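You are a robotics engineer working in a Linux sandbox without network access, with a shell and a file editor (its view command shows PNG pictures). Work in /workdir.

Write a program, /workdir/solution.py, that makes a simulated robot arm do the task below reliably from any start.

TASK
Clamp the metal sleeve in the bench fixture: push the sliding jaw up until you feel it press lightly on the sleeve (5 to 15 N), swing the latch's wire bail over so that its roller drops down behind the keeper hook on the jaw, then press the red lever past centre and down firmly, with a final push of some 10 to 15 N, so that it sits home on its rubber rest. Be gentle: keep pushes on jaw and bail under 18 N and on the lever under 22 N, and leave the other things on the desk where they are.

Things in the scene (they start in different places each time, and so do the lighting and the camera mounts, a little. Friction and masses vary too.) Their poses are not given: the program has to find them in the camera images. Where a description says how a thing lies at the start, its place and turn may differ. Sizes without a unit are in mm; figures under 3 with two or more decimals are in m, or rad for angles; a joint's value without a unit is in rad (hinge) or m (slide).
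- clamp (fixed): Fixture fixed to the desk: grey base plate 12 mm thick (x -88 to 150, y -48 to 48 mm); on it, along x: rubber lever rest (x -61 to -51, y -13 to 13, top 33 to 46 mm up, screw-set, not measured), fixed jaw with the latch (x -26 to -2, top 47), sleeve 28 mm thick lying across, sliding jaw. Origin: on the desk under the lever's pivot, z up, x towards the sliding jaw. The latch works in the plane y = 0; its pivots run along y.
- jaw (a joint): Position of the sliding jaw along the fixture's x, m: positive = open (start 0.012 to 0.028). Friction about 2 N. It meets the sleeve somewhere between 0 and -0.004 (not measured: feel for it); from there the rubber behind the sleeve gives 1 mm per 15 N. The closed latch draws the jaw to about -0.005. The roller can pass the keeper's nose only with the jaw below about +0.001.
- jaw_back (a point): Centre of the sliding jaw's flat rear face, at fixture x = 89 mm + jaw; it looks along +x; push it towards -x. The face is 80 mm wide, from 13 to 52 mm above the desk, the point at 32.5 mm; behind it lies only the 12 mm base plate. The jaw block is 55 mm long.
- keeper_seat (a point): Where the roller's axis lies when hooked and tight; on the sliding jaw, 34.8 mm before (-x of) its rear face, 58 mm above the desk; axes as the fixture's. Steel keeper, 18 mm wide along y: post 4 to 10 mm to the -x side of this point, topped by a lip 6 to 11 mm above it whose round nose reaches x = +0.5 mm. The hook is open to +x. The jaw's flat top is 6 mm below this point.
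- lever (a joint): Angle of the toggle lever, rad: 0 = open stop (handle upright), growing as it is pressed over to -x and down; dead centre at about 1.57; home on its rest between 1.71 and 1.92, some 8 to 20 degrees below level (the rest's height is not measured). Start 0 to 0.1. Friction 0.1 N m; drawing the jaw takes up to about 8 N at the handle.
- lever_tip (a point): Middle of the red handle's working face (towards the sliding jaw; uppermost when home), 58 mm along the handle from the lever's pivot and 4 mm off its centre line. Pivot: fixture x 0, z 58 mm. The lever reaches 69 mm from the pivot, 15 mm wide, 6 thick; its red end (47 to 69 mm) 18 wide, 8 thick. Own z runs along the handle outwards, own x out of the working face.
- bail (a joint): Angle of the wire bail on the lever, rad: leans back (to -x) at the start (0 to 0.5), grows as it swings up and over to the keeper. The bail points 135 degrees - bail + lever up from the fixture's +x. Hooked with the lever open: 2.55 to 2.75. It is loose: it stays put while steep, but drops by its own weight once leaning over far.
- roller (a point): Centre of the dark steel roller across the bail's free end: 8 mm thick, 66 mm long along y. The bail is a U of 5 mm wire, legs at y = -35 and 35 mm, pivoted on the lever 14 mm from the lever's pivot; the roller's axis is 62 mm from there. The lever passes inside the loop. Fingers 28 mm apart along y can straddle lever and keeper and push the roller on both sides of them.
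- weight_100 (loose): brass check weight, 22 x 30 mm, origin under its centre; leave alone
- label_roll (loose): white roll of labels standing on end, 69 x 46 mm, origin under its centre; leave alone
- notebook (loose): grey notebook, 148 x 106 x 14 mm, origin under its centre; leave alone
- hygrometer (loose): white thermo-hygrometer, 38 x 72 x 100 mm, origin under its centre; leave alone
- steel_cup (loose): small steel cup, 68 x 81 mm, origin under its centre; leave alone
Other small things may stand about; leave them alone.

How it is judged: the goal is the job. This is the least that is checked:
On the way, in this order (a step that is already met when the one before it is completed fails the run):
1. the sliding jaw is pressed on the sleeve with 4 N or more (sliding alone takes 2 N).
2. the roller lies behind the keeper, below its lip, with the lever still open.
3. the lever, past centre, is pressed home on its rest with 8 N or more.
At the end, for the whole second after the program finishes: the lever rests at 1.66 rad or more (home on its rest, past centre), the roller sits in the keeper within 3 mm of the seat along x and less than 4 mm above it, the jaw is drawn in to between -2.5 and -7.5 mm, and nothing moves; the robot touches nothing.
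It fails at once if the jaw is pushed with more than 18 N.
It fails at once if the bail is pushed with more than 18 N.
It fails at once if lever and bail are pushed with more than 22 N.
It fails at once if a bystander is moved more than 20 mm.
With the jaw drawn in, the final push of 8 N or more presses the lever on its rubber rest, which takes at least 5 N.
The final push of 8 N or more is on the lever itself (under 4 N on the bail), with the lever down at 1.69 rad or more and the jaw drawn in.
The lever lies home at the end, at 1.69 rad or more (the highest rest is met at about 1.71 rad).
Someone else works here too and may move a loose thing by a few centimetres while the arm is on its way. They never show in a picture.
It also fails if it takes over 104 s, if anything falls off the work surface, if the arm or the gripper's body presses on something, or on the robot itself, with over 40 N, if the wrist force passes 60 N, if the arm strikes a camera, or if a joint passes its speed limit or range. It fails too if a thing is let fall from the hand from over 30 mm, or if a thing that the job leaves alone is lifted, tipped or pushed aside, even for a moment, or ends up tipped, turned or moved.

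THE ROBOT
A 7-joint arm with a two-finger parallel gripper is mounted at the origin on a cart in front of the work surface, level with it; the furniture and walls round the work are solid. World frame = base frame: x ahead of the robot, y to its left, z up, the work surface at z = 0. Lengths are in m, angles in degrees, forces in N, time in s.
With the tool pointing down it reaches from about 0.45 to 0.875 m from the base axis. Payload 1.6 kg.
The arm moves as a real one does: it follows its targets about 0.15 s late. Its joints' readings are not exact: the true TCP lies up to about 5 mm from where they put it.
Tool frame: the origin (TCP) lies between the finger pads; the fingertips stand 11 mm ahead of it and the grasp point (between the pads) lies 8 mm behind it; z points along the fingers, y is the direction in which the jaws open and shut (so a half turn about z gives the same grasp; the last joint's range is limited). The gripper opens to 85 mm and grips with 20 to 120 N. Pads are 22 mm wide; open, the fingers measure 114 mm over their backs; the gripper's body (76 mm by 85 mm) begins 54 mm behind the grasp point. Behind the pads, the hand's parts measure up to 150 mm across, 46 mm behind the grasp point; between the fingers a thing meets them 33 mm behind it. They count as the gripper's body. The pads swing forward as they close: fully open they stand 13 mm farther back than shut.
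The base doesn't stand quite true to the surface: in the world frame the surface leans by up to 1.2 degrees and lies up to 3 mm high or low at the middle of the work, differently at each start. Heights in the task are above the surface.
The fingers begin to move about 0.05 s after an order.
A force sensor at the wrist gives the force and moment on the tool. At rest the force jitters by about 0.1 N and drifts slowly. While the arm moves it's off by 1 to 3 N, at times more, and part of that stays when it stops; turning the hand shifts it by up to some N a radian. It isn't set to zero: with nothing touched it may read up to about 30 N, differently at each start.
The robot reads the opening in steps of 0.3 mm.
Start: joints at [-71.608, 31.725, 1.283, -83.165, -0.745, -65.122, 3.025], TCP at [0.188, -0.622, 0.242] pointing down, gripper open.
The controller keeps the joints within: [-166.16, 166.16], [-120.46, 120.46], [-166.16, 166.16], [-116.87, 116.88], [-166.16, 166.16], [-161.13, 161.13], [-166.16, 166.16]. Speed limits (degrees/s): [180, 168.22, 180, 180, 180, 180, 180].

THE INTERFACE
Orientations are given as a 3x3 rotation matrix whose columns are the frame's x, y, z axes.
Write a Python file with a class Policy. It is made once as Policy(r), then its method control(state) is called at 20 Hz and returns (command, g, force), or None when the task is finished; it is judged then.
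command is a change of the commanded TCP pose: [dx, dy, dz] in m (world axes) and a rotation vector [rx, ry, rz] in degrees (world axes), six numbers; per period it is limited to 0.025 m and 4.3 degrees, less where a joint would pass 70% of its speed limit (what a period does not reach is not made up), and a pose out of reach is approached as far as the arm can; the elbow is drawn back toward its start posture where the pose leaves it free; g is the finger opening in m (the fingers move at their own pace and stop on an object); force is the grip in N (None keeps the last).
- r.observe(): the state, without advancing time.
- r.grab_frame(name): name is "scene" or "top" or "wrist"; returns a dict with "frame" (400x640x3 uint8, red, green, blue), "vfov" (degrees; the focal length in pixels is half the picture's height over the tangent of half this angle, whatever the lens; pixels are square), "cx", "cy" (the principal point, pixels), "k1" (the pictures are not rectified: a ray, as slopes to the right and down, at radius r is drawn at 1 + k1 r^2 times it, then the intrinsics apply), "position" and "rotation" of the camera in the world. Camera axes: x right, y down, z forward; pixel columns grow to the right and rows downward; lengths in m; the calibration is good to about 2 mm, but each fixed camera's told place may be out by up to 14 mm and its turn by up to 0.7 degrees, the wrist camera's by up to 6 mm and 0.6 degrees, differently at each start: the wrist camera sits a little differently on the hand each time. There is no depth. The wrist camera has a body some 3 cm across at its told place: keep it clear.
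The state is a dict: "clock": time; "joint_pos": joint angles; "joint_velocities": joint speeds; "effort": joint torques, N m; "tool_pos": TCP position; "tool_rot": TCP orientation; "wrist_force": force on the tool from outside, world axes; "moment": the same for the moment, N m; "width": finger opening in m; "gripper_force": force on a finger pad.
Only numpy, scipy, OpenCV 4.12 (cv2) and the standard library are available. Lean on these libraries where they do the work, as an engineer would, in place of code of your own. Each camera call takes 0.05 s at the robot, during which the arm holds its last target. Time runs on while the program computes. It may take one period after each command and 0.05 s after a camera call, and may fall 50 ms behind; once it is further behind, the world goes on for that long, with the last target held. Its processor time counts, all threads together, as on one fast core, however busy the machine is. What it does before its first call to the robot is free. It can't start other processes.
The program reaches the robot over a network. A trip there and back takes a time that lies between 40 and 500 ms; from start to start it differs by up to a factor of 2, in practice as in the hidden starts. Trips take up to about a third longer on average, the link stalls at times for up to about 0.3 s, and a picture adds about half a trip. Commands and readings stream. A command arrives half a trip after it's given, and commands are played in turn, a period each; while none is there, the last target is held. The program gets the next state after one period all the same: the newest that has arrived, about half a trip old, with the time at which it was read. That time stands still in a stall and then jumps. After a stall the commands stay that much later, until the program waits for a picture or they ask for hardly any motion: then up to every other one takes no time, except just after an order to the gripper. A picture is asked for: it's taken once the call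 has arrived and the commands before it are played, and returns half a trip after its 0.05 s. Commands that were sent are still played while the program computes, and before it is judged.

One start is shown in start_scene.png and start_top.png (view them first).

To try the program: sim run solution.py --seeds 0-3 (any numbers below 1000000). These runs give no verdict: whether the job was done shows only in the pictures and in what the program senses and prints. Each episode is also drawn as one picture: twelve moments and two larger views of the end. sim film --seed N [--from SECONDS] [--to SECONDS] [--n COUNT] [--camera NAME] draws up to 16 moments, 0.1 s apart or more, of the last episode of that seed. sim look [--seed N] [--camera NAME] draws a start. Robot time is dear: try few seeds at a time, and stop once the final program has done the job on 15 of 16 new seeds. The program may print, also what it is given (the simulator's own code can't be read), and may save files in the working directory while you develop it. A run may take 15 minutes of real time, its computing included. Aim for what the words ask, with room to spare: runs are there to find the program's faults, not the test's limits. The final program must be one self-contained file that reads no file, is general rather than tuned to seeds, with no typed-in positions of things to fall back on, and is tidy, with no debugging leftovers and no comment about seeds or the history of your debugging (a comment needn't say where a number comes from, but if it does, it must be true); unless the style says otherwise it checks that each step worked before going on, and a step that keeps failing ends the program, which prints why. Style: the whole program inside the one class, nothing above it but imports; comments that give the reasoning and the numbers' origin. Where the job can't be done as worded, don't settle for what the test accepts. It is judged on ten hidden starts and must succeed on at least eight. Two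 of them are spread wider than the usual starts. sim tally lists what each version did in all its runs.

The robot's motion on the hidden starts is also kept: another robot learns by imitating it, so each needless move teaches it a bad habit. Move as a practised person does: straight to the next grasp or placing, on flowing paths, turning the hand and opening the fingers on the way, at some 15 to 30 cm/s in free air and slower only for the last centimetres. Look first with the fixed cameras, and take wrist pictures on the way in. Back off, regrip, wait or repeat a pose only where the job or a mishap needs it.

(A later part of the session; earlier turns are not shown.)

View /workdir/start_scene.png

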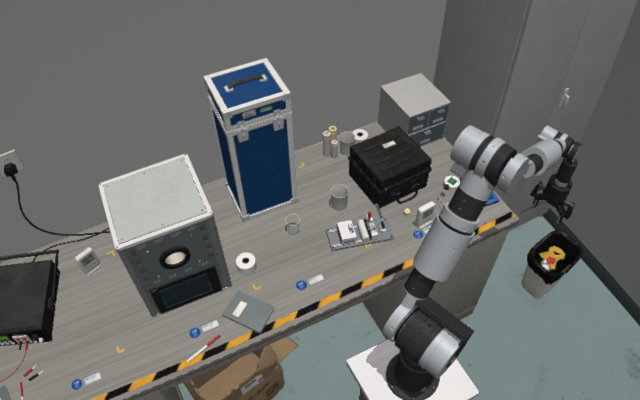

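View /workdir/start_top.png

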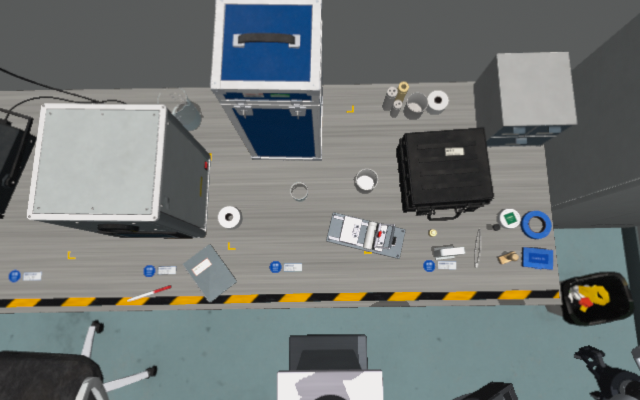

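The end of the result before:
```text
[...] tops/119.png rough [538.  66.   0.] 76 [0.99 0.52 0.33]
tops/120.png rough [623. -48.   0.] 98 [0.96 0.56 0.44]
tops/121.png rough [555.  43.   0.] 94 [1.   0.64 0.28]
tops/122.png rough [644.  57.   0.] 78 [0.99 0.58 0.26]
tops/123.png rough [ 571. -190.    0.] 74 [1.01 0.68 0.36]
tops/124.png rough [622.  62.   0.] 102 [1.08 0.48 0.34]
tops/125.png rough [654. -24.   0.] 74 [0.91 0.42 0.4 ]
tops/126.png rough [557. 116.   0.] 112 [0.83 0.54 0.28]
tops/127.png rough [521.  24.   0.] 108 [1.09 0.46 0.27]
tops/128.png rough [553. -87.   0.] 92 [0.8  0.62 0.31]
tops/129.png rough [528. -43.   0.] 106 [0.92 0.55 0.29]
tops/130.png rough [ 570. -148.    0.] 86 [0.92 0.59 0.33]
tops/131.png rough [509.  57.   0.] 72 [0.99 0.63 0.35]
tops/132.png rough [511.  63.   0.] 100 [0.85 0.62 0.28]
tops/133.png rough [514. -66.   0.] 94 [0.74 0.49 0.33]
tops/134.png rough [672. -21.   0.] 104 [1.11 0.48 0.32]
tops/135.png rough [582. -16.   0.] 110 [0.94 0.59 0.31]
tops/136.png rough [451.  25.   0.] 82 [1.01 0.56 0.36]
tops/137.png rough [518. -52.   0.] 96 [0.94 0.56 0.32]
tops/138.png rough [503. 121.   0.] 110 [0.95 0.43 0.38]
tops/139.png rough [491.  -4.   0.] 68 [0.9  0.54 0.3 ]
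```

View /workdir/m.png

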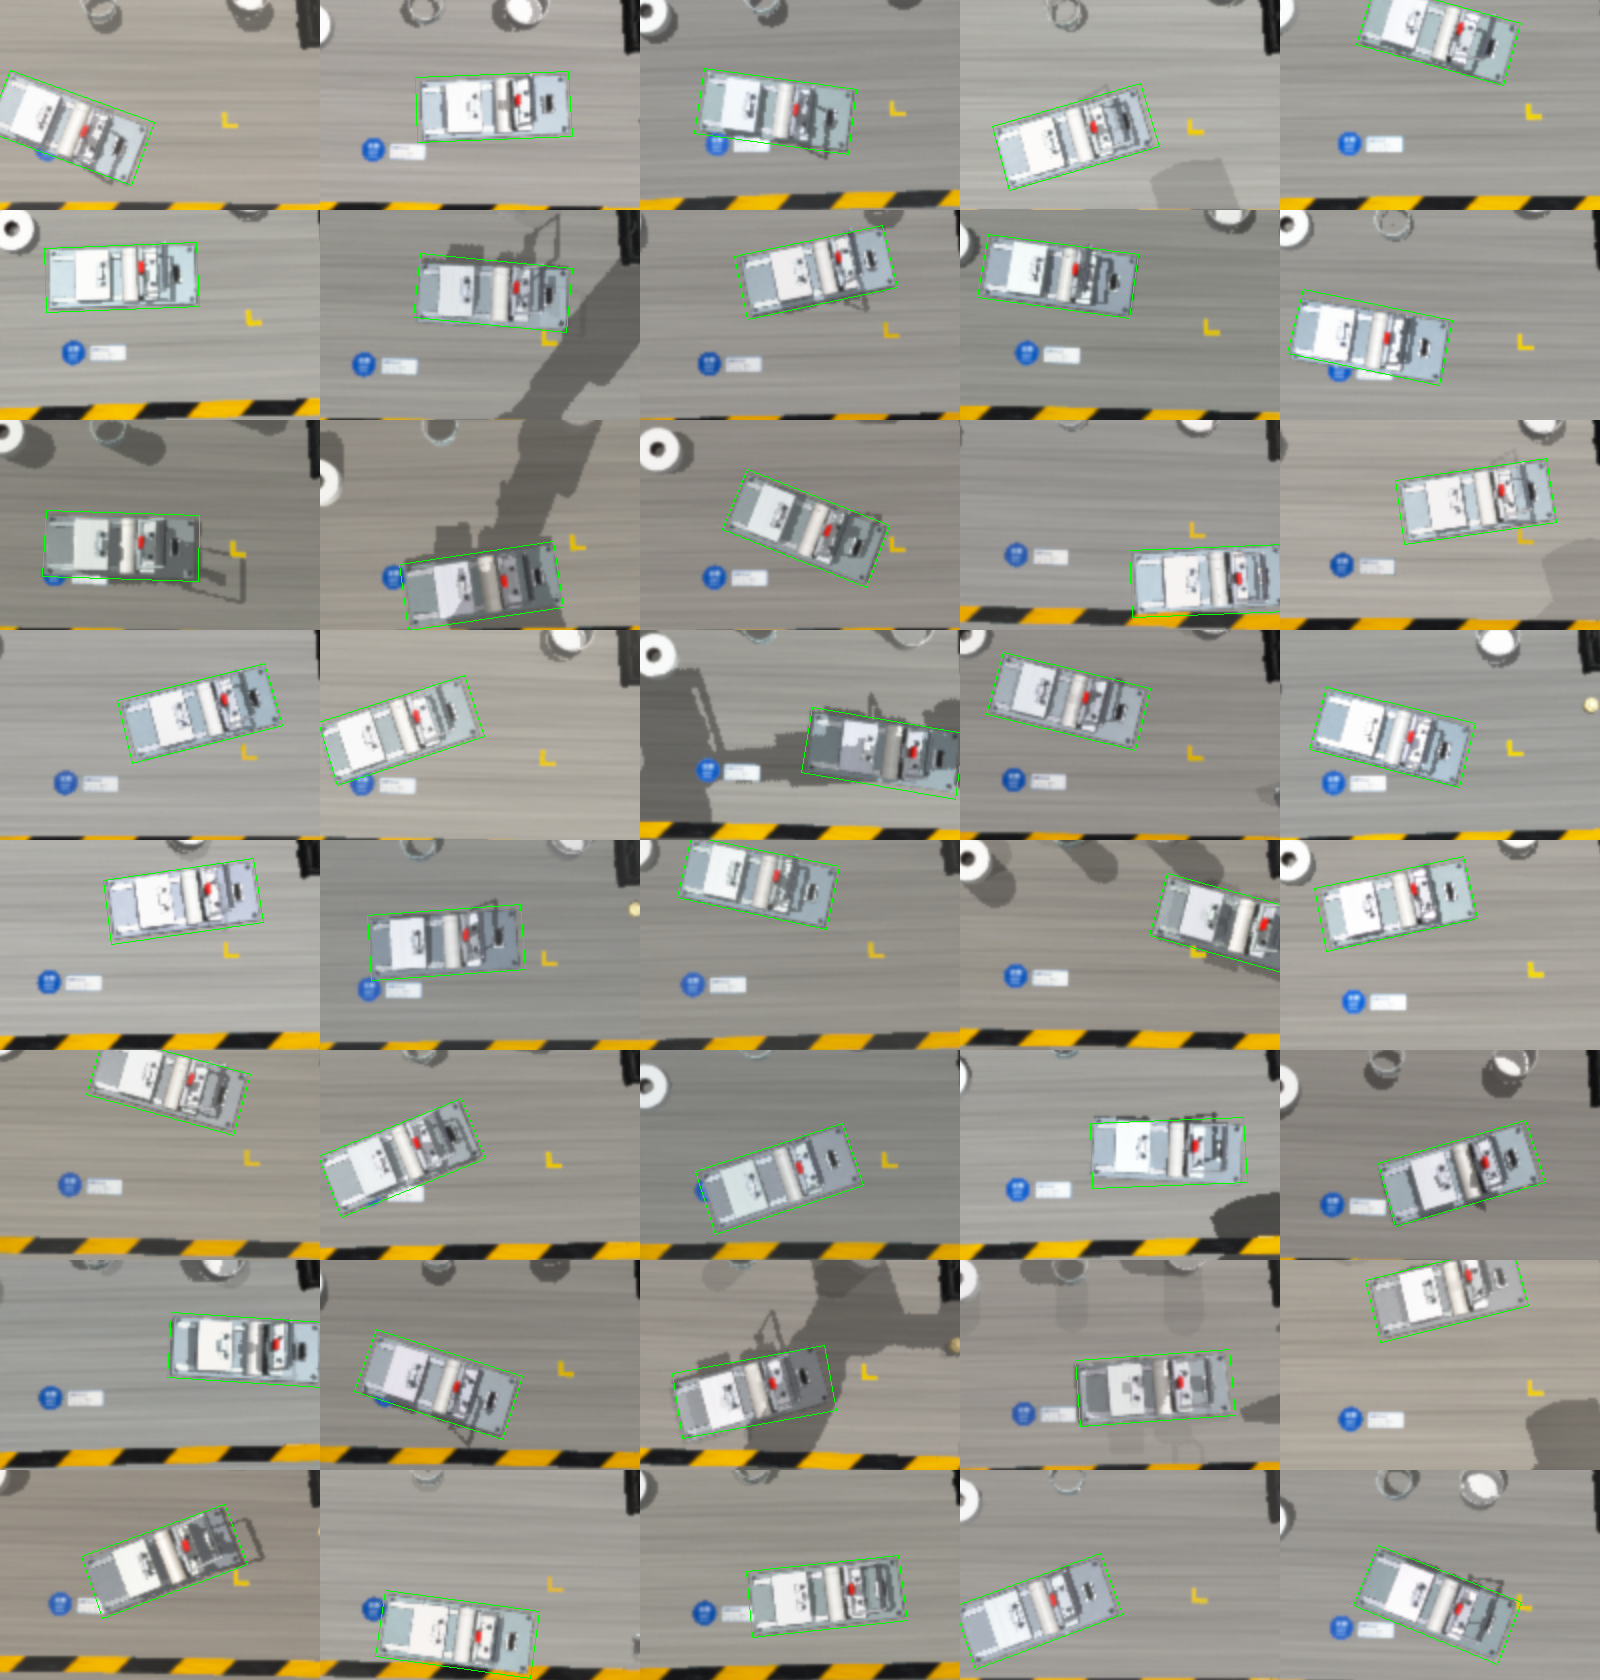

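```bash
cd /workdir; cat solution.py devtail.py > dev.py; sim run dev.py --seeds 0
cat > plot.py <<'E'
import pickle,sys,numpy as np,cv2
np.set_printoptions(suppress=True,linewidth=170,precision=2)
d=pickle.load(open(f'data/r_{sys.argv[1]}.pkl','rb'));L=d['log'];o,A=d['origin'],d['axes']
t0,t1,k=(float(sys.argv[2]),float(sys.argv[3]),int(sys.argv[4]))
f0=None
for st,p,R,n in L[::k]:
    if t0<=st['clock']<=t1:
        f=st['wrist_force']@A
        if f0 is None:f0=f
        c=(p+11*R[:,2]-o)@A;m=(st['tool_pos']*1e3+11*st['tool_rot'][:,2]-o)@A
        print('%6.2f'%st['clock'],c,m,f-f0,'%.1f'%(st['width']*1e3),n)
E
python3 plot.py 0 3 40 2
```

```text
seed 0: ran (30.1 s)
  peaks (forces smoothed over 0.04 s; joint_speed as a share of its limit): {'wrist_N': 14.7, 'joint_speed': 0.26}
  printed:
    rough [507. -50.   0.] 68 [1.14 0.48 0.28]
    mount [-4.11 -2.01  2.51  0.2   0.37  0.03] 0.48 0.6
    exact [495.8 -52.8  -2. ] [-6.95  8.96 -1.98  0.6  -0.32 67.6  25.89] [-0.05 -0.1  -0.03  0.01 -0.01  0.08  0.04  0.01  0.11 -0.1  -0.05  0.1 ] 228 lever -5.551115123125783e-17 bail 114.5 0.40228373
    log 0
seed 0 drawn, picture: /workdir/pics/film_8_0.png
1 run
  3.08 [ 38.41  -8.03 197.2 ] [-14.68 -23.14 202.84] [0. 0. 0.] 84.9 approach/follow
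  3.18 [ 43.1   -6.6  196.82] [  9.01 -16.84 201.58] [-2.25  0.13 -1.35] 84.9 approach/follow
  3.28 [ 43.1   -6.6  196.82] [ 26.3  -11.78 200.27] [-1.62 -0.27 -1.05] 84.9 approach/hold
  3.38 [ 44.39  -6.51 195.92] [ 36.4   -8.54 199.25] [-1.94  0.25 -1.23] 84.9 close_jaw/follow
  3.71 [ 49.3   -6.17 192.4 ] [ 42.03  -6.34 197.4 ] [-2.44  0.06 -1.11] 84.9 close_jaw/follow
  3.81 [ 59.83  -5.46 184.18] [ 42.12  -6.62 197.47] [-2.54 -0.   -1.27] 81.5 close_jaw/follow
  3.91 [ 74.77  -4.44 170.72] [ 43.67  -6.88 196.72] [-2.31 -0.29 -0.92] 68.1 close_jaw/follow
  4.01 [ 91.16  -3.31 152.69] [ 48.5   -6.93 193.33] [-2.05  0.28 -0.55] 53.6 close_jaw/follow
  4.11 [105.44  -2.33 132.84] [ 57.9   -6.84 185.69] [-2.91 -0.7   0.17] 38.2 close_jaw/follow
  4.21 [117.25  -1.5  111.43] [ 72.92  -6.4  172.89] [-2.37 -1.13  0.19] 27.9 close_jaw/follow
  4.31 [126.3   -0.83  88.7 ] [ 89.18  -5.12 155.37] [-1.91  0.04 -0.96] 27.9 close_jaw/follow
  4.41 [132.08  -0.35  65.3 ] [103.64  -3.74 135.47] [-1.29  1.44 -0.37] 27.9 close_jaw/follow
  4.51 [133.74  -0.1   46.45] [115.78  -2.74 114.19] [-1.7  -0.36 -1.27] 27.9 close_jaw/follow
  4.61 [132.31  -0.01  34.34] [125.22  -1.93  91.63] [-1.38 -0.16 -0.58] 27.9 close_jaw/follow
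  4.71 [129.06  -0.    30.01] [131.21  -1.04  68.8 ] [-2.93  0.04 -0.6 ] 27.9 close_jaw/follow
  4.81 [125.64   0.    30.  ] [133.23  -0.09  49.22] [-2.84 -0.14 -1.65] 27.9 close_jaw/follow
  4.91 [122.21   0.    30.  ] [132.65   0.93  36.17] [-1.93 -0.63 -1.52] 27.9 close_jaw/follow
  5.01 [118.78   0.    30.  ] [130.46   1.26  31.23] [-2.3  -0.3  -1.39] 27.9 close_jaw/follow
  5.11 [115.35  -0.    30.  ] [127.47   0.68  30.63] [-2.45  0.61 -1.26] 27.9 close_jaw/follow
  5.21 [111.92  -0.    30.  ] [123.99   0.32  30.82] [-0.37  0.66 -3.06] 27.9 close_jaw/follow
  5.31 [108.49  -0.    30.  ] [120.12   0.22  30.94] [-0.05  0.84 -3.18] 27.9 close_jaw/follow
  5.41 [105.07  -0.    30.  ] [116.02   0.13  30.95] [ 0.39  2.29 -2.13] 27.9 close_jaw/follow
  5.51 [103.   0.  30.] [112.24  -0.03  30.96] [-0.37  1.95 -0.86] 27.9 close_jaw/follow
  5.61 [103.   0.  30.] [108.65  -0.19  30.96] [ 0.41  2.06 -0.54] 27.9 close_jaw/hold
  5.71 [103.   0.  30.] [105.28  -0.27  30.95] [-0.53  1.26 -0.51] 27.9 close_jaw/hold
  5.81 [103.   0.  30.] [103.11  -0.36  30.95] [-0.01  1.68 -0.93] 27.9 close_jaw/hold
  5.91 [103.   0.  30.] [102.57  -0.44  30.96] [ 0.02  1.68 -1.05] 27.9 close_jaw/hold
  6.01 [103.   0.  30.] [102.28  -0.51  30.99] [ 0.14  1.7  -1.51] 27.9 close_jaw/hold
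  6.11 [102.85   0.    30.  ] [101.88  -0.61  31.04] [ 0.03  1.58 -1.74] 27.9 close_jaw/feel
  6.21 [102.7   0.   30. ] [101.6   -0.67  31.09] [-0.15  0.94 -2.58] 27.9 close_jaw/feel
  6.31 [102.55   0.    30.  ] [101.61  -0.67  31.16] [-0.67  0.22 -2.43] 27.9 close_jaw/feel
  6.41 [102.4   0.   30. ] [101.63  -0.63  31.22] [-0.77 -0.65 -1.81] 27.9 close_jaw/feel
  6.51 [102.25   0.    30.  ] [101.65  -0.59  31.26] [-1.64 -0.14 -1.01] 27.9 close_jaw/feel
  6.61 [102.1   0.   30. ] [101.66  -0.56  31.13] [-1.69 -0.09 -0.81] 27.9 close_jaw/feel
  6.71 [101.95   0.    30.  ] [101.67  -0.47  30.97] [-1.79  0.01 -0.78] 27.9 close_jaw/feel
  6.81 [101.8   0.   30. ] [101.67  -0.43  30.87] [-1.94 -0.09 -0.78] 27.9 close_jaw/feel
  6.91 [101.65   0.    30.  ] [101.67  -0.42  30.85] [-1.6   0.3  -0.66] 27.9 close_jaw/feel
  7.01 [101.5   0.   30. ] [101.66  -0.42  30.86] [-1.45  0.1  -0.57] 27.9 close_jaw/feel
  7.11 [101.35   0.    30.  ] [101.65  -0.42  30.87] [-0.74  0.15 -0.91] 27.9 close_jaw/feel
  7.21 [101.2   0.   30. ] [101.65  -0.42  30.87] [-0.29  0.12 -0.87] 27.9 close_jaw/feel
  7.31 [101.05   0.    30.  ] [101.58  -0.41  30.87] [ 0.11 -0.23 -1.1 ] 27.9 close_jaw/feel
  7.41 [100.9   0.   30. ] [101.31  -0.41  30.88] [-0.1  -0.04 -1.19] 27.9 close_jaw/feel
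  7.51 [100.75   0.    30.  ] [101.03  -0.42  30.88] [ 0.07 -0.1  -1.45] 27.9 close_jaw/feel
  7.61 [100.6   0.   30. ] [100.81  -0.42  30.87] [ 0.06 -0.26 -1.55] 27.9 close_jaw/feel
  7.71 [100.45   0.    30.  ] [100.63  -0.42  30.87] [ 0.11 -0.13 -1.62] 27.9 close_jaw/feel
  7.81 [100.3   0.   30. ] [100.47  -0.42  30.88] [ 0.14 -0.3  -1.94] 27.9 close_jaw/feel
  7.91 [100.15   0.    30.  ] [100.31  -0.42  30.88] [ 0.15 -0.11 -1.88] 27.9 close_jaw/feel
  8.01 [100.   0.  30.] [100.17  -0.42  30.88] [-0.03 -0.06 -1.99] 27.9 close_jaw/feel
  8.11 [99.85  0.   30.  ] [100.02  -0.43  30.89] [ 0.12 -0.18 -2.3 ] 27.9 close_jaw/feel
  8.21 [99.7  0.  30. ] [99.87 -0.43 30.89] [ 0.09  0.18 -2.26] 27.9 close_jaw/feel
  8.31 [99.55  0.   30.  ] [99.73 -0.43 30.9 ] [-0.11  0.25 -2.46] 27.9 close_jaw/feel
  8.41 [99.4  0.  30. ] [99.59 -0.43 30.9 ] [-0.2   0.39 -2.75] 27.9 close_jaw/feel
  8.51 [99.25  0.   30.  ] [99.4  -0.42 30.9 ] [ 0.36 -0.04 -2.73] 27.9 close_jaw/feel
  8.61 [99.1  0.  30. ] [99.36 -0.41 30.91] [ 0.59 -0.49 -3.23] 27.9 close_jaw/feel
  8.71 [98.95  0.   30.  ] [99.31 -0.41 30.92] [ 1.07 -0.84 -3.88] 27.9 close_jaw/feel
  8.81 [98.8  0.  30. ] [99.25 -0.4  30.91] [ 1.83 -0.91 -3.14] 27.9 close_jaw/feel
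  8.91 [98.65  0.   30.  ] [99.2  -0.4  30.91] [ 2.39 -0.82 -2.8 ] 27.9 close_jaw/feel
  9.01 [98.5  0.  30. ] [99.14 -0.41 30.9 ] [ 3.17 -0.71 -2.56] 27.9 close_jaw/feel
  9.11 [98.35  0.   30.  ] [99.12 -0.4  30.9 ] [ 3.3  -0.57 -2.54] 27.9 close_jaw/feel
  9.21 [98.2  0.  30. ] [99.09 -0.41 30.91] [ 3.51 -0.53 -2.6 ] 27.9 close_jaw/feel
  9.31 [98.05  0.   30.  ] [99.07 -0.41 30.91] [ 3.85 -0.64 -2.46] 27.9 close_jaw/feel
  9.41 [97.9  0.  30. ] [99.05 -0.41 30.91] [ 4.36 -0.42 -2.34] 27.9 close_jaw/feel
  9.51 [97.75  0.   30.  ] [99.03 -0.41 30.91] [ 4.69 -0.49 -2.5 ] 27.9 close_jaw/feel
  9.61 [97.6  0.  30. ] [99.01 -0.41 30.91] [ 4.87 -0.55 -2.24] 27.9 close_jaw/feel
  9.71 [97.45  0.   30.  ] [98.99 -0.41 30.91] [ 5.2  -0.37 -2.23] 27.9 close_jaw/feel
  9.81 [97.3  0.  30. ] [98.96 -0.41 30.91] [ 5.28 -0.29 -1.95] 27.9 close_jaw/feel
  9.91 [97.15  0.   30.  ] [98.94 -0.41 30.91] [ 5.61 -0.19 -1.72] 27.9 close_jaw/feel
 10.01 [97.  0. 30.] [98.92 -0.41 30.91] [ 5.94 -0.14 -1.53] 27.9 close_jaw/feel
 10.11 [96.85  0.   30.  ] [98.89 -0.41 30.91] [ 6.29  0.1  -1.22] 27.9 close_jaw/feel
 10.21 [96.7  0.  30. ] [98.87 -0.41 30.91] [ 6.67  0.03 -1.13] 27.9 close_jaw/feel
 10.31 [96.55  0.   30.  ] [98.85 -0.41 30.91] [ 6.77  0.02 -0.9 ] 27.9 close_jaw/feel
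 10.41 [96.4  0.  30. ] [98.83 -0.42 30.91] [ 7.19  0.29 -0.54] 27.9 close_jaw/feel
 10.51 [96.25  0.   30.  ] [98.81 -0.42 30.91] [ 7.63  0.25 -0.19] 27.9 close_jaw/feel
 10.61 [96.1  0.  30. ] [98.78 -0.41 30.91] [7.76 0.36 0.02] 27.9 close_jaw/feel
 10.71 [96.02  0.   30.  ] [98.77 -0.41 30.9 ] [8.13 0.43 0.34] 27.9 close_jaw/feel/hold
 10.81 [96.02  0.   30.  ] [98.74 -0.42 30.9 ] [8.41 0.55 0.87] 27.9 close_jaw/feel/hold
 10.91 [96.02  0.   30.  ] [98.72 -0.42 30.9 ] [8.84 0.42 1.02] 27.9 close_jaw/feel/hold
 11.01 [96.02  0.   30.  ] [98.7  -0.42 30.9 ] [9.01 0.67 0.95] 27.9 close_jaw/feel/hold
 11.11 [96.02  0.   30.  ] [98.69 -0.42 30.9 ] [9.16 0.88 0.84] 27.9 close_jaw/feel/hold
 11.21 [96.02  0.   30.  ] [98.69 -0.42 30.91] [ 9.01  0.62 -0.02] 27.9 close_jaw/feel/hold
 11.31 [96.02  0.   30.  ] [98.69 -0.41 30.92] [ 8.54  0.42 -0.63] 27.9 close_jaw/feel/hold
 11.41 [96.02  0.   30.  ] [98.69 -0.42 30.93] [ 8.67  0.23 -0.89] 27.9 close_jaw/feel/hold
 11.51 [96.02  0.   30.  ] [98.69 -0.42 30.94] [ 8.81  0.25 -1.3 ] 27.9 close_jaw/feel/hold
 11.61 [96.02  0.   30.  ] [98.69 -0.41 30.94] [ 8.72  0.27 -1.59] 27.9 close_jaw/feel/hold
 11.71 [96.77  0.   30.85] [98.69 -0.42 30.95] [ 8.81  0.15 -1.83] 27.9 swing_bail/follow
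 11.81 [99.88  0.   36.78] [98.69 -0.42 30.95] [ 8.82  0.01 -2.33] 27.9 swing_bail/follow
 11.91 [101.75   0.    50.58] [98.69 -0.41 30.96] [ 8.42 -0.4  -2.72] 27.9 swing_bail/follow
 12.01 [99.02  0.   71.29] [98.71 -0.24 31.22] [ 4.78 -3.55 -7.81] 27.9 swing_bail/follow
 12.11 [90.16  0.   94.54] [98.96  1.61 35.67] [ 1.19 -1.1  -4.48] 27.9 swing_bail/follow
 12.21 [ 75.61   0.   114.7 ] [98.99  2.42 48.13] [-0.49 -0.4  -3.19] 27.9 swing_bail/follow
 12.31 [ 56.6    0.   130.83] [96.69  2.15 68.07] [-1.87 -0.43 -1.13] 27.9 swing_bail/follow
 12.41 [ 34.92   0.   143.16] [89.72  1.74 90.67] [-1.04  1.24 -1.01] 27.9 swing_bail/follow
 12.51 [ 11.59   0.   152.02] [ 76.9    0.72 111.72] [-0.31  1.27 -1.21] 27.9 swing_bail/follow
 12.61 [-12.81  -0.   157.07] [ 59.15  -0.15 128.97] [-0.72  1.18 -0.22] 27.9 swing_bail/follow
 12.71 [-33.84   0.   156.53] [ 37.92  -0.18 141.92] [-3.3   0.02  0.04] 27.9 swing_bail/follow
 12.81 [-47.02  -0.   150.84] [ 14.71  -0.35 151.3 ] [-1.94  0.79 -0.36] 27.9 swing_bail/follow
 12.91 [-53.77  -0.   140.84] [ -9.36  -0.65 156.78] [-2.7  -0.18 -0.96] 27.9 swing_bail/follow
 13.01 [-54.63   0.   127.67] [-30.3   -0.08 157.17] [-3.88 -0.7  -0.26] 27.9 swing_bail/follow
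 13.11 [-50.06  -0.   119.31] [-44.51  -0.22 152.9 ] [-2.25  0.17 -0.33] 27.9 swing_bail/follow
 13.21 [-43.81   0.   118.  ] [-51.82  -0.52 143.43] [-3.   -0.55 -0.19] 27.9 swing_bail/follow
 13.31 [-40.13   0.   119.67] [-53.75   0.   130.75] [-2.37 -0.18 -1.47] 27.9 swing_bail/follow
 13.41 [-36.43   0.   121.17] [-52.12   0.45 121.48] [-2.3  -0.14 -1.58] 27.9 swing_bail/follow
 13.51 [-32.64  -0.   122.44] [-46.76   0.73 118.68] [-1.68  0.21 -1.2 ] 27.9 swing_bail/follow
 13.61 [-28.77   0.   123.45] [-41.8    0.64 119.29] [-2.13  0.11 -1.27] 27.9 swing_bail/follow
 13.71 [-24.85  -0.   124.21] [-37.54   0.25 121.18] [-2.91  0.62 -0.97] 27.9 swing_bail/follow
 13.81 [-20.89   0.   124.72] [-33.48   0.08 122.87] [-3.27  0.84 -0.25] 27.9 swing_bail/follow
 13.91 [-16.9    0.   124.97] [-29.52  -0.15 124.11] [-3.16  0.52 -0.22] 27.9 swing_bail/follow
 14.01 [-12.9   -0.   124.96] [-25.62  -0.31 124.95] [-2.79  0.27  0.01] 27.9 swing_bail/follow
 14.11 [ -8.92   0.   124.7 ] [-21.65  -0.38 125.63] [-2.52  0.18 -0.01] 27.9 swing_bail/follow
 14.21 [ -4.96   0.   124.18] [-17.63  -0.41 126.24] [-2.41  0.02 -0.67] 27.9 swing_bail/follow
 14.31 [ -1.04   0.   123.4 ] [-13.61  -0.48 126.52] [-2.33  0.38 -0.28] 27.9 swing_bail/follow
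 14.41 [  2.83  -0.   122.38] [ -9.65  -0.55 126.12] [-2.61 -0.6  -0.51] 27.9 swing_bail/follow
 14.51 [  6.61  -0.   121.11] [ -5.74  -0.44 125.32] [-2.3  -0.02  0.13] 27.9 swing_bail/follow
 14.61 [ 10.31   0.   119.6 ] [ -1.9   -0.2  124.38] [-2.69 -0.34 -0.43] 27.9 swing_bail/follow
 14.71 [ 13.9    0.   117.85] [  1.86   0.13 123.3 ] [-2.53  0.16 -0.63] 27.9 swing_bail/follow
 14.81 [ 17.37   0.   115.87] [  5.68   0.03 122.02] [-1.93 -0.05 -0.07] 27.9 swing_bail/follow
 14.91 [ 20.72   0.   113.68] [  9.41  -0.08 120.53] [-2.96  0.3  -1.14] 27.9 swing_bail/follow
 15.01 [ 23.9   -0.   111.27] [ 13.01  -0.17 118.81] [-2.79  0.28 -0.86] 27.9 swing_bail/follow
 15.11 [ 26.93  -0.   108.66] [ 16.48  -0.23 116.86] [-2.05  0.39 -0.38] 27.9 swing_bail/follow
 15.21 [ 29.79  -0.   105.87] [ 19.79  -0.28 114.7 ] [-2.58  0.1  -0.5 ] 27.9 swing_bail/follow
 15.31 [ 32.45   0.   102.89] [ 22.94  -0.33 112.33] [-2.49  0.37 -1.06] 27.9 swing_bail/follow
 15.41 [34.93  0.   99.75] [ 25.92  -0.37 109.76] [-2.61 -0.14 -0.21] 27.9 swing_bail/follow
 15.51 [37.19  0.   96.46] [ 28.72  -0.42 107.  ] [-2.5  -0.08 -0.69] 27.9 swing_bail/follow
 15.61 [39.23 -0.   93.03] [ 31.53  -0.36 104.03] [-2.13 -0.51 -0.63] 27.9 swing_bail/follow
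 15.71 [40.76 -0.   90.1 ] [ 34.08  -0.35 100.91] [-1.88 -0.48 -0.1 ] 27.9 swing_bail/follow
 15.81 [41.19  0.   89.2 ] [36.45 -0.46 97.69] [-2.32  0.06 -0.56] 27.9 swing_bail/hold
 15.91 [41.19  0.   89.2 ] [38.62 -0.67 94.4 ] [-1.56 -0.02 -1.23] 27.9 swing_bail/hold
 16.01 [41.19  0.   89.2 ] [40.22 -0.78 91.64] [-2.11  0.3  -0.47] 27.9 swing_bail/hold
 16.11 [41.99  0.   89.45] [40.85 -0.84 90.44] [-2.2   0.04 -0.88] 27.9 swing_bail/follow
 16.43 [48.34  0.   91.28] [40.75 -0.45 90.1 ] [-2.3   0.24 -0.61] 27.9 swing_bail/follow
 16.52 [57.8  -0.   93.55] [40.75 -0.41 90.08] [-2.24  0.13 -0.55] 27.9 swing_bail/follow
 16.62 [66.69 -0.   94.86] [41.97  0.07 90.12] [-2.58  0.16 -1.31] 27.9 swing_bail/follow
 16.73 [70.  0. 95.] [47.43  0.41 91.59] [-1.83  0.34 -1.16] 27.9 swing_bail/follow
 16.82 [70.  0. 95.] [56.79 -0.05 94.05] [-1.35 -0.22  0.12] 27.9 swing_bail/hold
 16.93 [70.  0. 95.] [65.26 -0.24 95.6 ] [-1.8  -0.58 -0.97] 27.9 swing_bail/hold
 17.02 [70.  0. 95.] [69.18  0.01 95.74] [-1.95  0.19 -0.2 ] 27.9 swing_bail/hold
 17.35 [67.21  0.   97.1 ] [69.75 -0.11 95.77] [-2.24 -0.06 -0.81] 27.9 press_lever/follow
 17.45 [ 59.57  -0.   102.45] [69.76 -0.14 95.79] [-2.31  0.07 -0.62] 27.9 press_lever/follow
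 17.55 [ 51.06  -0.   107.65] [69.68  0.   95.8 ] [-2.08 -0.05 -1.24] 17.1 press_lever/follow
 17.65 [ 42.14  -0.   112.12] [67.9   0.01 97.32] [-1.4   0.   -1.69] 2.3 press_lever/follow
 17.75 [ 32.77   0.   115.55] [ 61.42  -0.12 102.03] [-2.03  0.24 -1.06] 0.0 press_lever/follow
 17.85 [ 23.03   0.   117.49] [ 52.3   -0.48 107.87] [-1.39 -0.23 -1.16] 0.0 press_lever/follow
 17.95 [ 17.04   0.   117.82] [ 42.94  -0.7  112.78] [-1.    0.73  0.18] 0.0 press_lever/follow
 18.05 [ 13.06  -0.   118.1 ] [ 33.37  -0.7  116.2 ] [-2.3   0.41 -0.37] 0.0 press_lever/follow
 18.15 [  9.07  -0.   118.1 ] [ 23.96  -0.68 118.1 ] [-2.85  0.62 -1.05] 0.0 press_lever/follow
 18.25 [  5.08   0.   117.84] [ 17.18  -0.53 118.72] [-3.2   0.45 -1.1 ] 0.0 press_lever/follow
 18.35 [  1.13   0.   117.31] [ 13.22  -0.37 118.85] [-0.24 -0.7  -0.09] -0.0 press_lever/follow
 18.45 [ -2.79   0.   116.53] [  9.63  -0.35 118.84] [-0.31 -0.14  0.23] -0.0 press_lever/follow
 18.55 [ -6.64   0.   115.49] [  5.49  -0.33 118.61] [-0.28 -0.26 -0.13] -0.0 press_lever/follow
 18.65 [-10.41   0.   114.19] [  1.39  -0.33 118.09] [-0.03 -0.51 -1.53] -0.0 press_lever/follow
 18.75 [-14.1   -0.   112.64] [ -2.6   -0.32 117.33] [-0.41 -1.09 -1.15] -0.0 press_lever/follow
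 18.85 [-17.66  -0.   110.86] [ -6.49  -0.23 116.48] [ 0.08 -0.41 -1.72] -0.0 press_lever/follow
 18.95 [-21.11   0.   108.84] [-10.29  -0.17 115.61] [ 0.21 -0.16 -1.81] 0.0 press_lever/follow
 19.05 [-24.41  -0.   106.6 ] [-13.99  -0.18 114.29] [-0.4  -0.05 -1.19] 0.0 press_lever/follow
 19.15 [-27.56   0.   104.14] [-17.7   -0.21 112.36] [-1.06  0.51  0.6 ] 0.0 press_lever/follow
 19.25 [-30.54  -0.   101.48] [-21.28  -0.24 110.22] [-0.92  1.52  1.95] 0.0 press_lever/follow
 19.35 [-33.32   0.    98.63] [-24.59  -0.26 107.94] [-1.14  1.25  2.63] 0.0 press_lever/follow
 19.45 [-35.92   0.    95.6 ] [-27.74  -0.27 105.49] [-0.63  2.09  4.86] 0.0 press_lever/follow
 19.55 [-38.6    0.    92.65] [-30.7   -0.27 102.86] [-0.62  1.6   4.9 ] 0.0 press_lever/follow
 19.65 [-41.46   0.    89.87] [-33.45  -0.3  100.06] [-0.08  1.97  5.79] 0.0 press_lever/follow
 19.75 [-44.14  -0.    86.91] [-36.05  -0.31  97.09] [-0.57  2.04  5.44] 0.0 press_lever/follow
 19.85 [-46.62   0.    83.78] [-38.43  -0.31  94.08] [0.78 1.76 3.66] 0.0 press_lever/follow
 19.95 [-48.88   0.    80.49] [-40.57  -0.31  91.09] [3.29 1.48 2.68] 0.0 press_lever/follow
 20.05 [-50.93  -0.    77.07] [-42.62  -0.34  88.01] [4.56 1.27 1.4 ] 0.0 press_lever/follow
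 20.15 [-52.76  -0.    73.52] [-44.99  -0.47  84.9 ] [3.54 0.41 2.57] 0.0 press_lever/follow
 20.25 [-54.37   0.    69.87] [-47.66  -0.64  81.73] [2.98 0.59 2.1 ] -0.0 press_lever/follow
 20.35 [-55.76  -0.    66.12] [-50.08  -0.73  78.36] [2.04 0.38 2.07] -0.0 press_lever/follow
 20.45 [-56.91   0.    62.3 ] [-52.47  -0.7   74.83] [1.57 0.15 1.75] -0.0 press_lever/follow
 20.55 [-58.58   0.    61.05] [-54.64  -0.55  71.14] [ 0.22 -0.37  1.37] -0.0 press_lever/follow
 20.65 [-60.29   0.    60.03] [-56.35  -0.36  67.34] [-0.46 -0.7   0.85] -0.0 press_lever/follow
 20.75 [-62.  -0.  59.] [-57.8   -0.09  63.86] [-0.95  0.09  0.52] -0.0 press_lever/follow
 20.85 [-62.  -0.  59.] [-59.33   0.11  61.9 ] [-1.45 -0.14  0.69] -0.0 press_lever/hold
 20.95 [-62.  -0.  59.] [-60.93   0.02  60.91] [-1.56  0.32  0.17] -0.0 press_lever/hold
 21.05 [-62.  -0.  59.] [-62.27  -0.09  60.21] [-1.78  0.24 -0.01] -0.0 press_lever/hold
 21.15 [-62.  -0.  59.] [-62.63  -0.14  59.94] [-1.5   0.1  -0.07] -0.0 press_lever/hold
 21.25 [-62.  -0.  59.] [-62.63  -0.16  59.91] [-1.75  0.28 -0.06] 0.0 press_lever/hold
 21.35 [-62.     0.    58.85] [-62.63  -0.16  59.91] [-1.93  0.43 -0.01] 0.0 press_lever/feel
 21.45 [-62.    0.   58.7] [-62.62  -0.17  59.91] [-1.86  0.35  0.04] 0.0 press_lever/feel
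 21.55 [-62.     0.    58.55] [-62.61  -0.18  59.88] [-1.85  0.94  0.06] 0.0 press_lever/feel
 21.65 [-62.    0.   58.4] [-62.61  -0.19  59.71] [-1.69  0.69 -0.1 ] 0.0 press_lever/feel
 21.75 [-62.     0.    58.25] [-62.61  -0.21  59.53] [-1.66  0.76 -0.28] 0.0 press_lever/feel
 21.85 [-62.    0.   58.1] [-62.61  -0.26  59.39] [-2.02  0.36  0.03] 0.0 press_lever/feel
 21.95 [-62.     0.    57.95] [-62.6   -0.31  59.27] [-2.22  0.6  -0.13] 0.0 press_lever/feel
 22.05 [-62.    0.   57.8] [-62.58  -0.36  59.14] [-2.22  0.56  0.05] 0.0 press_lever/feel
 22.15 [-62.     0.    57.65] [-62.59  -0.34  58.97] [-2.09  0.47 -0.36] 0.0 press_lever/feel
 22.25 [-62.    0.   57.5] [-62.58  -0.34  58.82] [-2.29  0.39 -0.36] 0.0 press_lever/feel
 22.35 [-62.     0.    57.35] [-62.58  -0.33  58.67] [-1.88  0.37 -0.37] 0.0 press_lever/feel
 22.45 [-62.    0.   57.2] [-62.58  -0.33  58.52] [-1.98  0.2  -0.25] 0.0 press_lever/feel
 22.55 [-62.     0.    57.05] [-62.57  -0.33  58.37] [-2.15  0.19 -0.58] 0.0 press_lever/feel
 22.65 [-62.    0.   56.9] [-62.57  -0.33  58.22] [-2.23  0.15 -0.32] 0.0 press_lever/feel
 22.75 [-62.     0.    56.75] [-62.57  -0.32  58.07] [-1.98  0.01 -0.57] 0.0 press_lever/feel
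 22.85 [-62.    0.   56.6] [-62.57  -0.32  57.92] [-1.79 -0.05 -0.54] 0.0 press_lever/feel
 22.95 [-62.     0.    56.45] [-62.56  -0.32  57.77] [-1.89  0.12 -0.45] 0.0 press_lever/feel
 23.05 [-62.    0.   56.3] [-62.56  -0.32  57.62] [-2.18  0.12 -0.26] 0.0 press_lever/feel
 23.15 [-62.     0.    56.15] [-62.56  -0.32  57.47] [-1.97 -0.06 -0.57] 0.0 press_lever/feel
 23.25 [-62.   0.  56.] [-62.56  -0.31  57.32] [-1.99 -0.   -0.5 ] 0.0 press_lever/feel
 23.35 [-62.     0.    55.85] [-62.56  -0.31  57.17] [-1.88 -0.06 -0.57] 0.0 press_lever/feel
 23.45 [-62.    0.   55.7] [-62.56  -0.3   57.01] [-2.09  0.11 -0.56] 0.0 press_lever/feel
 23.55 [-62.     0.    55.55] [-62.56  -0.29  56.86] [-1.98 -0.07 -0.52] 0.0 press_lever/feel
 23.65 [-62.    0.   55.4] [-62.57  -0.27  56.71] [-2.46 -0.01 -0.73] 0.0 press_lever/feel
 23.75 [-62.     0.    55.25] [-62.57  -0.26  56.55] [-2.26  0.29 -0.77] 0.0 press_lever/feel
 23.85 [-62.    0.   55.1] [-62.57  -0.26  56.4 ] [-2.13 -0.02 -0.73] 0.0 press_lever/feel
 23.95 [-62.     0.    54.95] [-62.56  -0.27  56.26] [-2.15 -0.19 -0.83] 0.0 press_lever/feel
 24.05 [-62.    0.   54.8] [-62.56  -0.28  56.11] [-2.1   0.01 -1.04] 0.0 press_lever/feel
 24.15 [-62.     0.    54.65] [-62.56  -0.28  55.96] [-2.18 -0.1  -0.69] 0.0 press_lever/feel
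 24.25 [-62.    0.   54.5] [-62.55  -0.28  55.81] [-2.06 -0.26 -0.71] 0.0 press_lever/feel
 24.35 [-62.     0.    54.35] [-62.55  -0.29  55.66] [-2.2  -0.25 -0.77] 0.0 press_lever/feel
 24.45 [-62.    0.   54.2] [-62.55  -0.28  55.51] [-2.42 -0.18 -0.75] 0.0 press_lever/feel
 24.55 [-62.     0.    54.05] [-62.55  -0.29  55.36] [-2.23 -0.21 -0.85] 0.0 press_lever/feel
 24.65 [-62.    0.   53.9] [-62.55  -0.29  55.21] [-2.22  0.22 -0.56] 0.0 press_lever/feel
 24.75 [-62.     0.    53.75] [-62.54  -0.29  55.06] [-2.31  0.28 -0.76] 0.0 press_lever/feel
 24.85 [-62.    0.   53.6] [-62.54  -0.29  54.91] [-2.23  0.15 -0.78] 0.0 press_lever/feel
 24.95 [-62.     0.    53.45] [-62.54  -0.29  54.76] [-2.2   0.02 -0.8 ] 0.0 press_lever/feel
 25.05 [-62.    0.   53.3] [-62.54  -0.29  54.61] [-2.22 -0.06 -0.78] 0.0 press_lever/feel
 25.15 [-62.     0.    53.15] [-62.54  -0.29  54.46] [-2.27  0.05 -0.89] 0.0 press_lever/feel
 25.25 [-62.   0.  53.] [-62.54  -0.29  54.31] [-2.38 -0.14 -0.78] 0.0 press_lever/feel
 25.35 [-62.     0.    52.85] [-62.54  -0.29  54.16] [-2.33  0.33 -0.77] 0.0 press_lever/feel
 25.45 [-62.    0.   52.7] [-62.53  -0.29  54.01] [-2.15  0.01 -0.79] 0.0 press_lever/feel
 25.55 [-62.     0.    52.55] [-62.53  -0.29  53.87] [-2.4   0.08 -0.13] 0.0 press_lever/feel
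 25.65 [-62.    0.   52.4] [-62.53  -0.31  53.79] [-2.21  0.36  1.71] 0.0 press_lever/feel
 25.75 [-62.     0.    52.25] [-62.53  -0.32  53.74] [-2.38  0.85  3.64] 0.0 press_lever/feel
 25.85 [-62.    0.   52.1] [-62.52  -0.33  53.67] [-2.43  1.32  5.94] 0.0 press_lever/feel
 25.95 [-62.     0.    51.95] [-62.51  -0.34  53.63] [-2.32  1.64  7.77] 0.0 press_lever/feel
 26.05 [-62.    0.   51.8] [-62.51  -0.34  53.59] [-2.49  1.95  9.41] 0.0 press_lever/feel
 26.15 [-62.    0.   51.8] [-62.5   -0.35  53.55] [-2.72  2.22 10.99] 0.0 press_lever/feel/hold
 26.25 [-62.    0.   51.8] [-62.5   -0.36  53.51] [-2.6   2.5  12.77] 0.0 press_lever/feel/hold
 26.35 [-62.    0.   51.8] [-62.5   -0.36  53.49] [-2.74  2.74 13.76] 0.0 press_lever/feel/hold
 26.45 [-62.    0.   51.8] [-62.5   -0.36  53.49] [-2.84  2.9  13.75] 0.0 press_lever/feel/hold
 26.55 [-62.    0.   51.8] [-62.5   -0.36  53.49] [-3.01  2.81 13.65] 0.0 press_lever/feel/hold
 26.65 [-62.    0.   51.8] [-62.5   -0.37  53.49] [-2.92  2.81 13.8 ] 0.0 press_lever/feel/hold
 26.75 [-62.    0.   51.8] [-62.5   -0.36  53.49] [-2.84  2.9  13.81] 0.0 press_lever/feel/hold
 26.85 [-62.    0.   51.8] [-62.5   -0.37  53.49] [-2.84  3.09 13.86] 0.0 press_lever/feel/hold
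 26.92 [-62.    0.   51.8] [-62.5   -0.37  53.49] [-2.89  2.88 13.79] 0.0 press_lever/feel/hold
 26.92 [-62.    0.   51.8] [-62.5   -0.37  53.49] [-2.89  2.88 13.79] 0.0 press_lever/feel/hold
 27.15 [-61.5    0.    55.25] [-62.49  -0.37  53.49] [-2.89  2.87 13.86] 0.0 press_lever/follow
 27.25 [-59.01   0.    65.34] [-62.5   -0.37  53.49] [-2.95  2.74 13.7 ] 0.0 press_lever/follow
 27.35 [-51.97   0.    81.1 ] [-62.5   -0.37  53.49] [-3.01  2.76 13.74] 0.0 press_lever/follow
 27.45 [-40.48   0.    97.33] [-62.46  -0.31  53.6 ] [-4.33  0.89  8.83] -0.0 press_lever/follow
 27.55 [-26.6   0.  111.6] [-61.1    1.58  56.42] [-1.83  0.27 -2.27] 0.0 press_lever/follow
 27.65 [-11.2    0.   124.21] [-57.68   1.61  67.14] [-3.1   0.38 -0.81] 0.0 press_lever/follow
 27.75 [  5.2   0.  135.5] [-49.95   0.38  83.24] [-2.81  0.27  0.17] 0.0 press_lever/follow
 27.85 [ 22.3    0.   145.71] [-38.26  -0.19  99.31] [-3.26  0.79 -0.39] 0.0 press_lever/follow
 27.95 [ 37.54   0.   153.86] [-24.24  -0.3  113.53] [-3.19 -0.14 -0.37] 0.0 press_lever/follow
 28.05 [ 46.83   0.   158.48] [ -8.78  -0.24 126.  ] [-2.18 -0.05  0.33] 0.0 press_lever/follow
 28.15 [ 50.  -0. 160.] [  7.2   -0.24 137.22] [-1.62 -0.77 -2.2 ] 0.0 press_lever/follow
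 28.25 [ 50.  -0. 160.] [ 23.    -0.4  147.18] [-2.72  0.47 -1.09] 0.0 press_lever/hold
 28.35 [ 50.  -0. 160.] [ 36.93  -0.36 154.6 ] [-1.29  0.48 -0.8 ] 0.0 press_lever/hold
 28.45 [ 50.  -0. 160.] [ 45.46  -0.22 158.63] [-2.08  0.6  -0.64] 0.0 press_lever/hold
```

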